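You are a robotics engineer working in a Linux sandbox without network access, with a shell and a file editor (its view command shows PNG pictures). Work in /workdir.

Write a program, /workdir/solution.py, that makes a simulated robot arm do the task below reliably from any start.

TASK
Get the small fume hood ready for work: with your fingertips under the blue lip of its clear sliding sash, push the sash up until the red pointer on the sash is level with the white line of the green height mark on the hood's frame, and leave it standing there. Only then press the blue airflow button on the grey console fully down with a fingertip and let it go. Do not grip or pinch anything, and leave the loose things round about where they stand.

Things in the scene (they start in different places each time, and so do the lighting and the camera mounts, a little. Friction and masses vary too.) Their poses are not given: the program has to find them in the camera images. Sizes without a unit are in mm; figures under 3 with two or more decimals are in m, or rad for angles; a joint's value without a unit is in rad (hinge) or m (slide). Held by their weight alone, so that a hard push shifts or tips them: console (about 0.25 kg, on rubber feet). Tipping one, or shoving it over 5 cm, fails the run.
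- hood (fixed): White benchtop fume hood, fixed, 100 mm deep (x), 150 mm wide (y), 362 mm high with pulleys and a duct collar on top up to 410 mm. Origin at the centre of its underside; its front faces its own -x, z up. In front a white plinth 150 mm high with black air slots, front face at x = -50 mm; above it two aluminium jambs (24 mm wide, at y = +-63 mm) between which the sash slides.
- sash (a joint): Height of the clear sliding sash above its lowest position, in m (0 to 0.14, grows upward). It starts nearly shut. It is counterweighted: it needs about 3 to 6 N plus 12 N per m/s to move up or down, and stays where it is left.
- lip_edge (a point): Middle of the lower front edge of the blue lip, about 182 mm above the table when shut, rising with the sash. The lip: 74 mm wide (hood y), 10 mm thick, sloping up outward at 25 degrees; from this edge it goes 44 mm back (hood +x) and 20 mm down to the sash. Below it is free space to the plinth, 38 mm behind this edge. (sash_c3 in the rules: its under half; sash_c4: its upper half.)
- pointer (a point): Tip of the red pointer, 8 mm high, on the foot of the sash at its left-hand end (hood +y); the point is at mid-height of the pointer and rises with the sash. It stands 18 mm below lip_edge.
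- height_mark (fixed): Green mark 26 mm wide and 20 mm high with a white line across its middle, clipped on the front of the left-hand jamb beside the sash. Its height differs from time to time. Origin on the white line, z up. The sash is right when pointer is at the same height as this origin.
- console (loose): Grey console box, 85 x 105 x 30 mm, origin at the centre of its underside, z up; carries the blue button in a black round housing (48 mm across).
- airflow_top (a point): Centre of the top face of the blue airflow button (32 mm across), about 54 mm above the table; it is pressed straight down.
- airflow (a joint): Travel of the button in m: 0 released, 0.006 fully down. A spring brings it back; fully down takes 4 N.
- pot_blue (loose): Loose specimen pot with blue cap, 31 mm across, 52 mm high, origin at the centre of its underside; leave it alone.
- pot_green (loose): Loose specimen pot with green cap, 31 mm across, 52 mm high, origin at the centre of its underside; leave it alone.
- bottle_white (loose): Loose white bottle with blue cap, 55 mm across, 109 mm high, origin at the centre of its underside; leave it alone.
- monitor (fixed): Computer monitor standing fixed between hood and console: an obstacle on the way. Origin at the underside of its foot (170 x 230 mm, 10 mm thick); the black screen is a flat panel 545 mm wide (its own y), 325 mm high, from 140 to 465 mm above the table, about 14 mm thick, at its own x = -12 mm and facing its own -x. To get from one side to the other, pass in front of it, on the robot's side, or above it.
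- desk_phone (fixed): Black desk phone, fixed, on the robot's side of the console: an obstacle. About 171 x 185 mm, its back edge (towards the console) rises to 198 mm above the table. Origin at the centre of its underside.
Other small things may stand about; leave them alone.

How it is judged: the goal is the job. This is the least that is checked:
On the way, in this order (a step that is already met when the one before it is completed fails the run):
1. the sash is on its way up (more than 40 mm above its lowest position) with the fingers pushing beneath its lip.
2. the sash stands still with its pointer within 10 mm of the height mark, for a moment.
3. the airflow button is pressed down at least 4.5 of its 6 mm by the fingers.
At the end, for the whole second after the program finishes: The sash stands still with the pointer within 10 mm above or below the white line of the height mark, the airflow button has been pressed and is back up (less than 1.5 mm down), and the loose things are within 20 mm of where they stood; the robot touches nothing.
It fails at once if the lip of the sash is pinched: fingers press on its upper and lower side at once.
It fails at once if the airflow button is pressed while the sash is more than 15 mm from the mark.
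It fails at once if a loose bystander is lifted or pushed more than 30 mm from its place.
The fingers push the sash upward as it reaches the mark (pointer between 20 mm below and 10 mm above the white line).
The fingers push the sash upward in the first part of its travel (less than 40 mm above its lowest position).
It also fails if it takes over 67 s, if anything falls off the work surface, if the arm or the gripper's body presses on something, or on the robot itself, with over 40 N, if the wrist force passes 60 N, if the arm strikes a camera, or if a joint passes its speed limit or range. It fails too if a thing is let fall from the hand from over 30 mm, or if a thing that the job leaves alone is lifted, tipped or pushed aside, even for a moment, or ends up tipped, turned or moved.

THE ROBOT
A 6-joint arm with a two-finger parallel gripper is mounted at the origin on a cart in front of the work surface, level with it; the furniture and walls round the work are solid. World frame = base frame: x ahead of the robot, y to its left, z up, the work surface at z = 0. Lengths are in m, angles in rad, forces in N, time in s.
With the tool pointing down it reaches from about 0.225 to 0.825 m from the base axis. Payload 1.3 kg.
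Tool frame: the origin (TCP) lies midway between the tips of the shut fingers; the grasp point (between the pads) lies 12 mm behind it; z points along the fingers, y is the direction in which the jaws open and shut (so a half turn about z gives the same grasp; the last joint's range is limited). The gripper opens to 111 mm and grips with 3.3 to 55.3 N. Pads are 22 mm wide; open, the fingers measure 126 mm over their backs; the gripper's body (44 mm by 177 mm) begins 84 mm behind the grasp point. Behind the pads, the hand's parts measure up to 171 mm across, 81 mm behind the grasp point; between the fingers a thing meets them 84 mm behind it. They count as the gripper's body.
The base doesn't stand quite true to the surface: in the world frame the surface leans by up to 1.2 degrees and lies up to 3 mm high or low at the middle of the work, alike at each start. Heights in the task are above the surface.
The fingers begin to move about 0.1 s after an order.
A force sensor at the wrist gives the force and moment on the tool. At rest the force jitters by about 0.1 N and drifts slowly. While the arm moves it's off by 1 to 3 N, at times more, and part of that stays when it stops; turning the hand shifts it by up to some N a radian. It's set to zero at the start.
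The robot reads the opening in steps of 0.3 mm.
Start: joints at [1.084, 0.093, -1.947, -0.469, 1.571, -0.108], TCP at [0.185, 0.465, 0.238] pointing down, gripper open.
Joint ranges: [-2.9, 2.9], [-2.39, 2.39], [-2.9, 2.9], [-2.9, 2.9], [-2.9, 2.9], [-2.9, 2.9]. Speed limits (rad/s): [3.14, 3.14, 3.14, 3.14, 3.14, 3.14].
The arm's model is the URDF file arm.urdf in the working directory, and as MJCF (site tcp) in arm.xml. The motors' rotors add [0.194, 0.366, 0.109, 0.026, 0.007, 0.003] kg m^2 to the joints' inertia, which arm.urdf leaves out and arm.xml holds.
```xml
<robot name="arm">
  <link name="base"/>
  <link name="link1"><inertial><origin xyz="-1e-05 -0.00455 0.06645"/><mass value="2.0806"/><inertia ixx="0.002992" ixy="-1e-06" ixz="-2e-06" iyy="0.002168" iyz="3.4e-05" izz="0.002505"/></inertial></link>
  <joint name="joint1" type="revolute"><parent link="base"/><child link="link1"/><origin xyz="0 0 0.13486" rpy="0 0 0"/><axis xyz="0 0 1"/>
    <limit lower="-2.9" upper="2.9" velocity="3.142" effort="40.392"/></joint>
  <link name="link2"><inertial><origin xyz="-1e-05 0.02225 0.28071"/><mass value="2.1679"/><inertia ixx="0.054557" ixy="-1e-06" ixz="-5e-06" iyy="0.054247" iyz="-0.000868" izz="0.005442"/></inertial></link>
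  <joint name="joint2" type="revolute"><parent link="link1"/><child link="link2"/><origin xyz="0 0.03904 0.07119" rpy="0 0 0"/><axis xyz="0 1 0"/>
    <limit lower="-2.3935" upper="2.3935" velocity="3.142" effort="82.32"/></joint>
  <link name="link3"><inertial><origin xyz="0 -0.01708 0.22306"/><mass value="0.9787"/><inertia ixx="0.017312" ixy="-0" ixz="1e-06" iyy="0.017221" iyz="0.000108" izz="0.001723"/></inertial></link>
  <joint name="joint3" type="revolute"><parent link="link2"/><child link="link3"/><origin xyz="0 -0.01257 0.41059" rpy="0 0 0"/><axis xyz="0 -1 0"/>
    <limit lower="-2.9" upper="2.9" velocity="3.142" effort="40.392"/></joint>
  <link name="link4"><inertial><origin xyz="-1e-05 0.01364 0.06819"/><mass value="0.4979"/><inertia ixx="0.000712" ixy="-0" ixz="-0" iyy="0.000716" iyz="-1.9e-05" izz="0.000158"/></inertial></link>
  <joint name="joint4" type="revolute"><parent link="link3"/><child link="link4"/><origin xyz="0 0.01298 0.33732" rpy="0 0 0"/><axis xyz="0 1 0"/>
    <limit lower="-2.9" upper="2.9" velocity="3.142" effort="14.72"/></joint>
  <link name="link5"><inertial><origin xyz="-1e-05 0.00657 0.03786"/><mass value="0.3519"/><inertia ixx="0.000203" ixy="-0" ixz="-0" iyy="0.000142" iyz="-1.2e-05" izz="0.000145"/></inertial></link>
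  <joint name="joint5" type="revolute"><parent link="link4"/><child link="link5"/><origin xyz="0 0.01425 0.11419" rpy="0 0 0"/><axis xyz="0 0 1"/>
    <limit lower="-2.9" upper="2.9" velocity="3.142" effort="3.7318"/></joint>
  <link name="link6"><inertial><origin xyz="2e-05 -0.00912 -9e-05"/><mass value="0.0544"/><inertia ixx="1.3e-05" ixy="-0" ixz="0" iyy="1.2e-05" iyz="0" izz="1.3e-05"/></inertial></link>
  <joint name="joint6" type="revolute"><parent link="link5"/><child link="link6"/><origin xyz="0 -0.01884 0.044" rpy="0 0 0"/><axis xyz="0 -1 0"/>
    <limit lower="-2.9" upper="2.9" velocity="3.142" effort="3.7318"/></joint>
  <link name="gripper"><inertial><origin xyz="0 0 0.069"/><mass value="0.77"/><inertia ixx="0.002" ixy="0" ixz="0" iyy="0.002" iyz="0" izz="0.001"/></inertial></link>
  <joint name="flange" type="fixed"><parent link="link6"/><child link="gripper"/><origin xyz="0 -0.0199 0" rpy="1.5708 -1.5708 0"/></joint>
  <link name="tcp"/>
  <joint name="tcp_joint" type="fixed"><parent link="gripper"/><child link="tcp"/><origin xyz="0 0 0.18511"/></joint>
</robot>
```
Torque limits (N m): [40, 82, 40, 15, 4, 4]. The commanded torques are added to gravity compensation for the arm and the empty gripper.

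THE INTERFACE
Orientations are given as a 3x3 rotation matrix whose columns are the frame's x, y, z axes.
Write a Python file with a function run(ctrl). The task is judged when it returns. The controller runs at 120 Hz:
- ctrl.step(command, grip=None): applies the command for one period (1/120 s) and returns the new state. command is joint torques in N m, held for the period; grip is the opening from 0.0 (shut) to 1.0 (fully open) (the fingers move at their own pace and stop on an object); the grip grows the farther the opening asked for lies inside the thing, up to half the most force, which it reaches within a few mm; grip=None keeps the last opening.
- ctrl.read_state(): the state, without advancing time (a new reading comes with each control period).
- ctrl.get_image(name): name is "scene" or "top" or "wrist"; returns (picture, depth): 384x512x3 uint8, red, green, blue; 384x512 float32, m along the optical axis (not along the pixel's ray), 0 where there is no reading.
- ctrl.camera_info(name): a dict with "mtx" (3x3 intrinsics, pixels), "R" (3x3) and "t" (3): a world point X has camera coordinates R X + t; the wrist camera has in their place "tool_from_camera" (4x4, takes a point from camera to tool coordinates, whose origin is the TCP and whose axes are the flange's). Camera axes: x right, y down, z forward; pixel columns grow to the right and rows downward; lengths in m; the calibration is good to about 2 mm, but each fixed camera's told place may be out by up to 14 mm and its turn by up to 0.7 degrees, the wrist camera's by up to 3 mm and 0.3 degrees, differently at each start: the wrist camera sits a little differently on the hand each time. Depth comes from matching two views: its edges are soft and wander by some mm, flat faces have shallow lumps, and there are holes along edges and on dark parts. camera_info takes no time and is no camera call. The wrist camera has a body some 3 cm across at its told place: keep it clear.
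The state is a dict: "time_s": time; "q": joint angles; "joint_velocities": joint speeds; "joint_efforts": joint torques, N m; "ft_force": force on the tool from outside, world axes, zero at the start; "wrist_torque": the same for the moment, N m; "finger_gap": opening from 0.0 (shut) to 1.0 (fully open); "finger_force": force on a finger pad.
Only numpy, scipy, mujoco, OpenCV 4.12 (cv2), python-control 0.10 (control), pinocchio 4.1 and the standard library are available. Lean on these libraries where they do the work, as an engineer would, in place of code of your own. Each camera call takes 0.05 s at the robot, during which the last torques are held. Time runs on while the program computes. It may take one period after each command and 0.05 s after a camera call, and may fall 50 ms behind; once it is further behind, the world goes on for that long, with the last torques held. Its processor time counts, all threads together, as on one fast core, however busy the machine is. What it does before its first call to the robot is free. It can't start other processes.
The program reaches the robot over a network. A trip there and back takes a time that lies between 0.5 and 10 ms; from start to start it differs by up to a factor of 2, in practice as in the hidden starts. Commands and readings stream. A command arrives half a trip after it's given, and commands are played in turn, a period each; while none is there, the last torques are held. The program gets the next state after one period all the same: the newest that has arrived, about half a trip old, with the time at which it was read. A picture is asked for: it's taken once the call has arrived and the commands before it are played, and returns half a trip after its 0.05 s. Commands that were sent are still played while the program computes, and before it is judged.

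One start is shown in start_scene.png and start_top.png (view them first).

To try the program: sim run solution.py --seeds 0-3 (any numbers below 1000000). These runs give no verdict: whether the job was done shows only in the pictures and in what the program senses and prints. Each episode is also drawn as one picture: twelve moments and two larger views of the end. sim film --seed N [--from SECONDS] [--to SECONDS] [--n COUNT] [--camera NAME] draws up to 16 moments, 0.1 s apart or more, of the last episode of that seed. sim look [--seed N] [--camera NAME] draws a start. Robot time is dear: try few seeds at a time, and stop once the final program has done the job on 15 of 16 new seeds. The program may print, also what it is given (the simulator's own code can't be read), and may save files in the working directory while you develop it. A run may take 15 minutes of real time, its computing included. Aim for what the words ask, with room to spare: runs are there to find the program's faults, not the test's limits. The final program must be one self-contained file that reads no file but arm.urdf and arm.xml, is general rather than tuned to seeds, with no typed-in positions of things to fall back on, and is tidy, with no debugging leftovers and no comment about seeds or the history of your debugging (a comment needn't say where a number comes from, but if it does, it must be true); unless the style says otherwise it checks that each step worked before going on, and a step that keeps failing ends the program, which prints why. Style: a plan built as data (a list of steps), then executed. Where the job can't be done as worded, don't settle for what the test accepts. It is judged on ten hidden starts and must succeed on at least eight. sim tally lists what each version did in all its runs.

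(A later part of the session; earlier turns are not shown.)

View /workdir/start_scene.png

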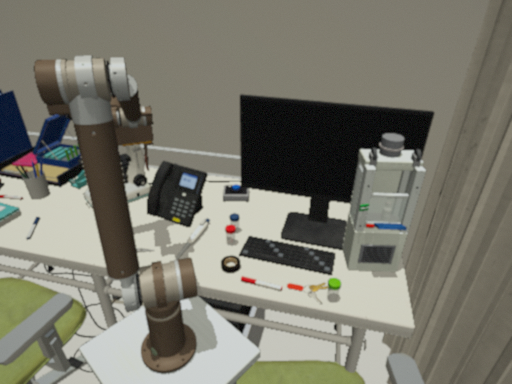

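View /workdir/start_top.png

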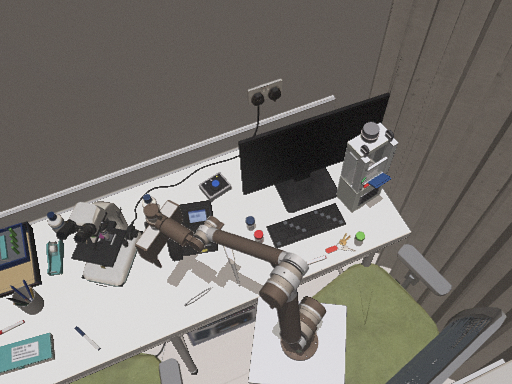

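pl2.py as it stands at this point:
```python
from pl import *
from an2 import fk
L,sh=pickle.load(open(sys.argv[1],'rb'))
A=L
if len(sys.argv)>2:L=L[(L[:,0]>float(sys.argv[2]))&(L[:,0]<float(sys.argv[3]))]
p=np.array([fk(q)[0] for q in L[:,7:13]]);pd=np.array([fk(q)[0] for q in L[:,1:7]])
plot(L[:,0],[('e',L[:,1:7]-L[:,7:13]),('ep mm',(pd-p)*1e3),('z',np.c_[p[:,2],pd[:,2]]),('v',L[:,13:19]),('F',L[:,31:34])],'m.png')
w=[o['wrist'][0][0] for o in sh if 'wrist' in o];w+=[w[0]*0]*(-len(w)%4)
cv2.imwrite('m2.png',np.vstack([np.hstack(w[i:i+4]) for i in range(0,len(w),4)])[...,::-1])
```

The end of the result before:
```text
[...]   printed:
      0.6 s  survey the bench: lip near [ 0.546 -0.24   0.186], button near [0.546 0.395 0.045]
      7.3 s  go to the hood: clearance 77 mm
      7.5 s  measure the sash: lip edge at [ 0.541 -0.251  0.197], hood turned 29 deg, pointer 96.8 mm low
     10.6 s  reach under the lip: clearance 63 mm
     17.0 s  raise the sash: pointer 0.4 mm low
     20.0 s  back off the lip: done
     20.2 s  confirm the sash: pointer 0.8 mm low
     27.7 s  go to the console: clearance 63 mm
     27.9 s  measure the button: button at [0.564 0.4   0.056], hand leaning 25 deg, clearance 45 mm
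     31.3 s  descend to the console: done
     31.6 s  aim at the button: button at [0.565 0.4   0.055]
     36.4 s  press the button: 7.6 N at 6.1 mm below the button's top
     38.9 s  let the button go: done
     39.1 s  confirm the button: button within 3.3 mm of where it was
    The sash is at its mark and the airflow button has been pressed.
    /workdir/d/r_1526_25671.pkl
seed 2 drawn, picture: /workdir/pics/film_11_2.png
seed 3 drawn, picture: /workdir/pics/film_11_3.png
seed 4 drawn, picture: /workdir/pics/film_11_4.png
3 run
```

```bash
cd /workdir; python pl2.py d/r_1524_25679.pkl 9 22; cp m.png m3.png; python pl2.py d/r_1524_25679.pkl 28 43
```

View /workdir/m3.png

View /workdir/m.png

View /workdir/m2.png

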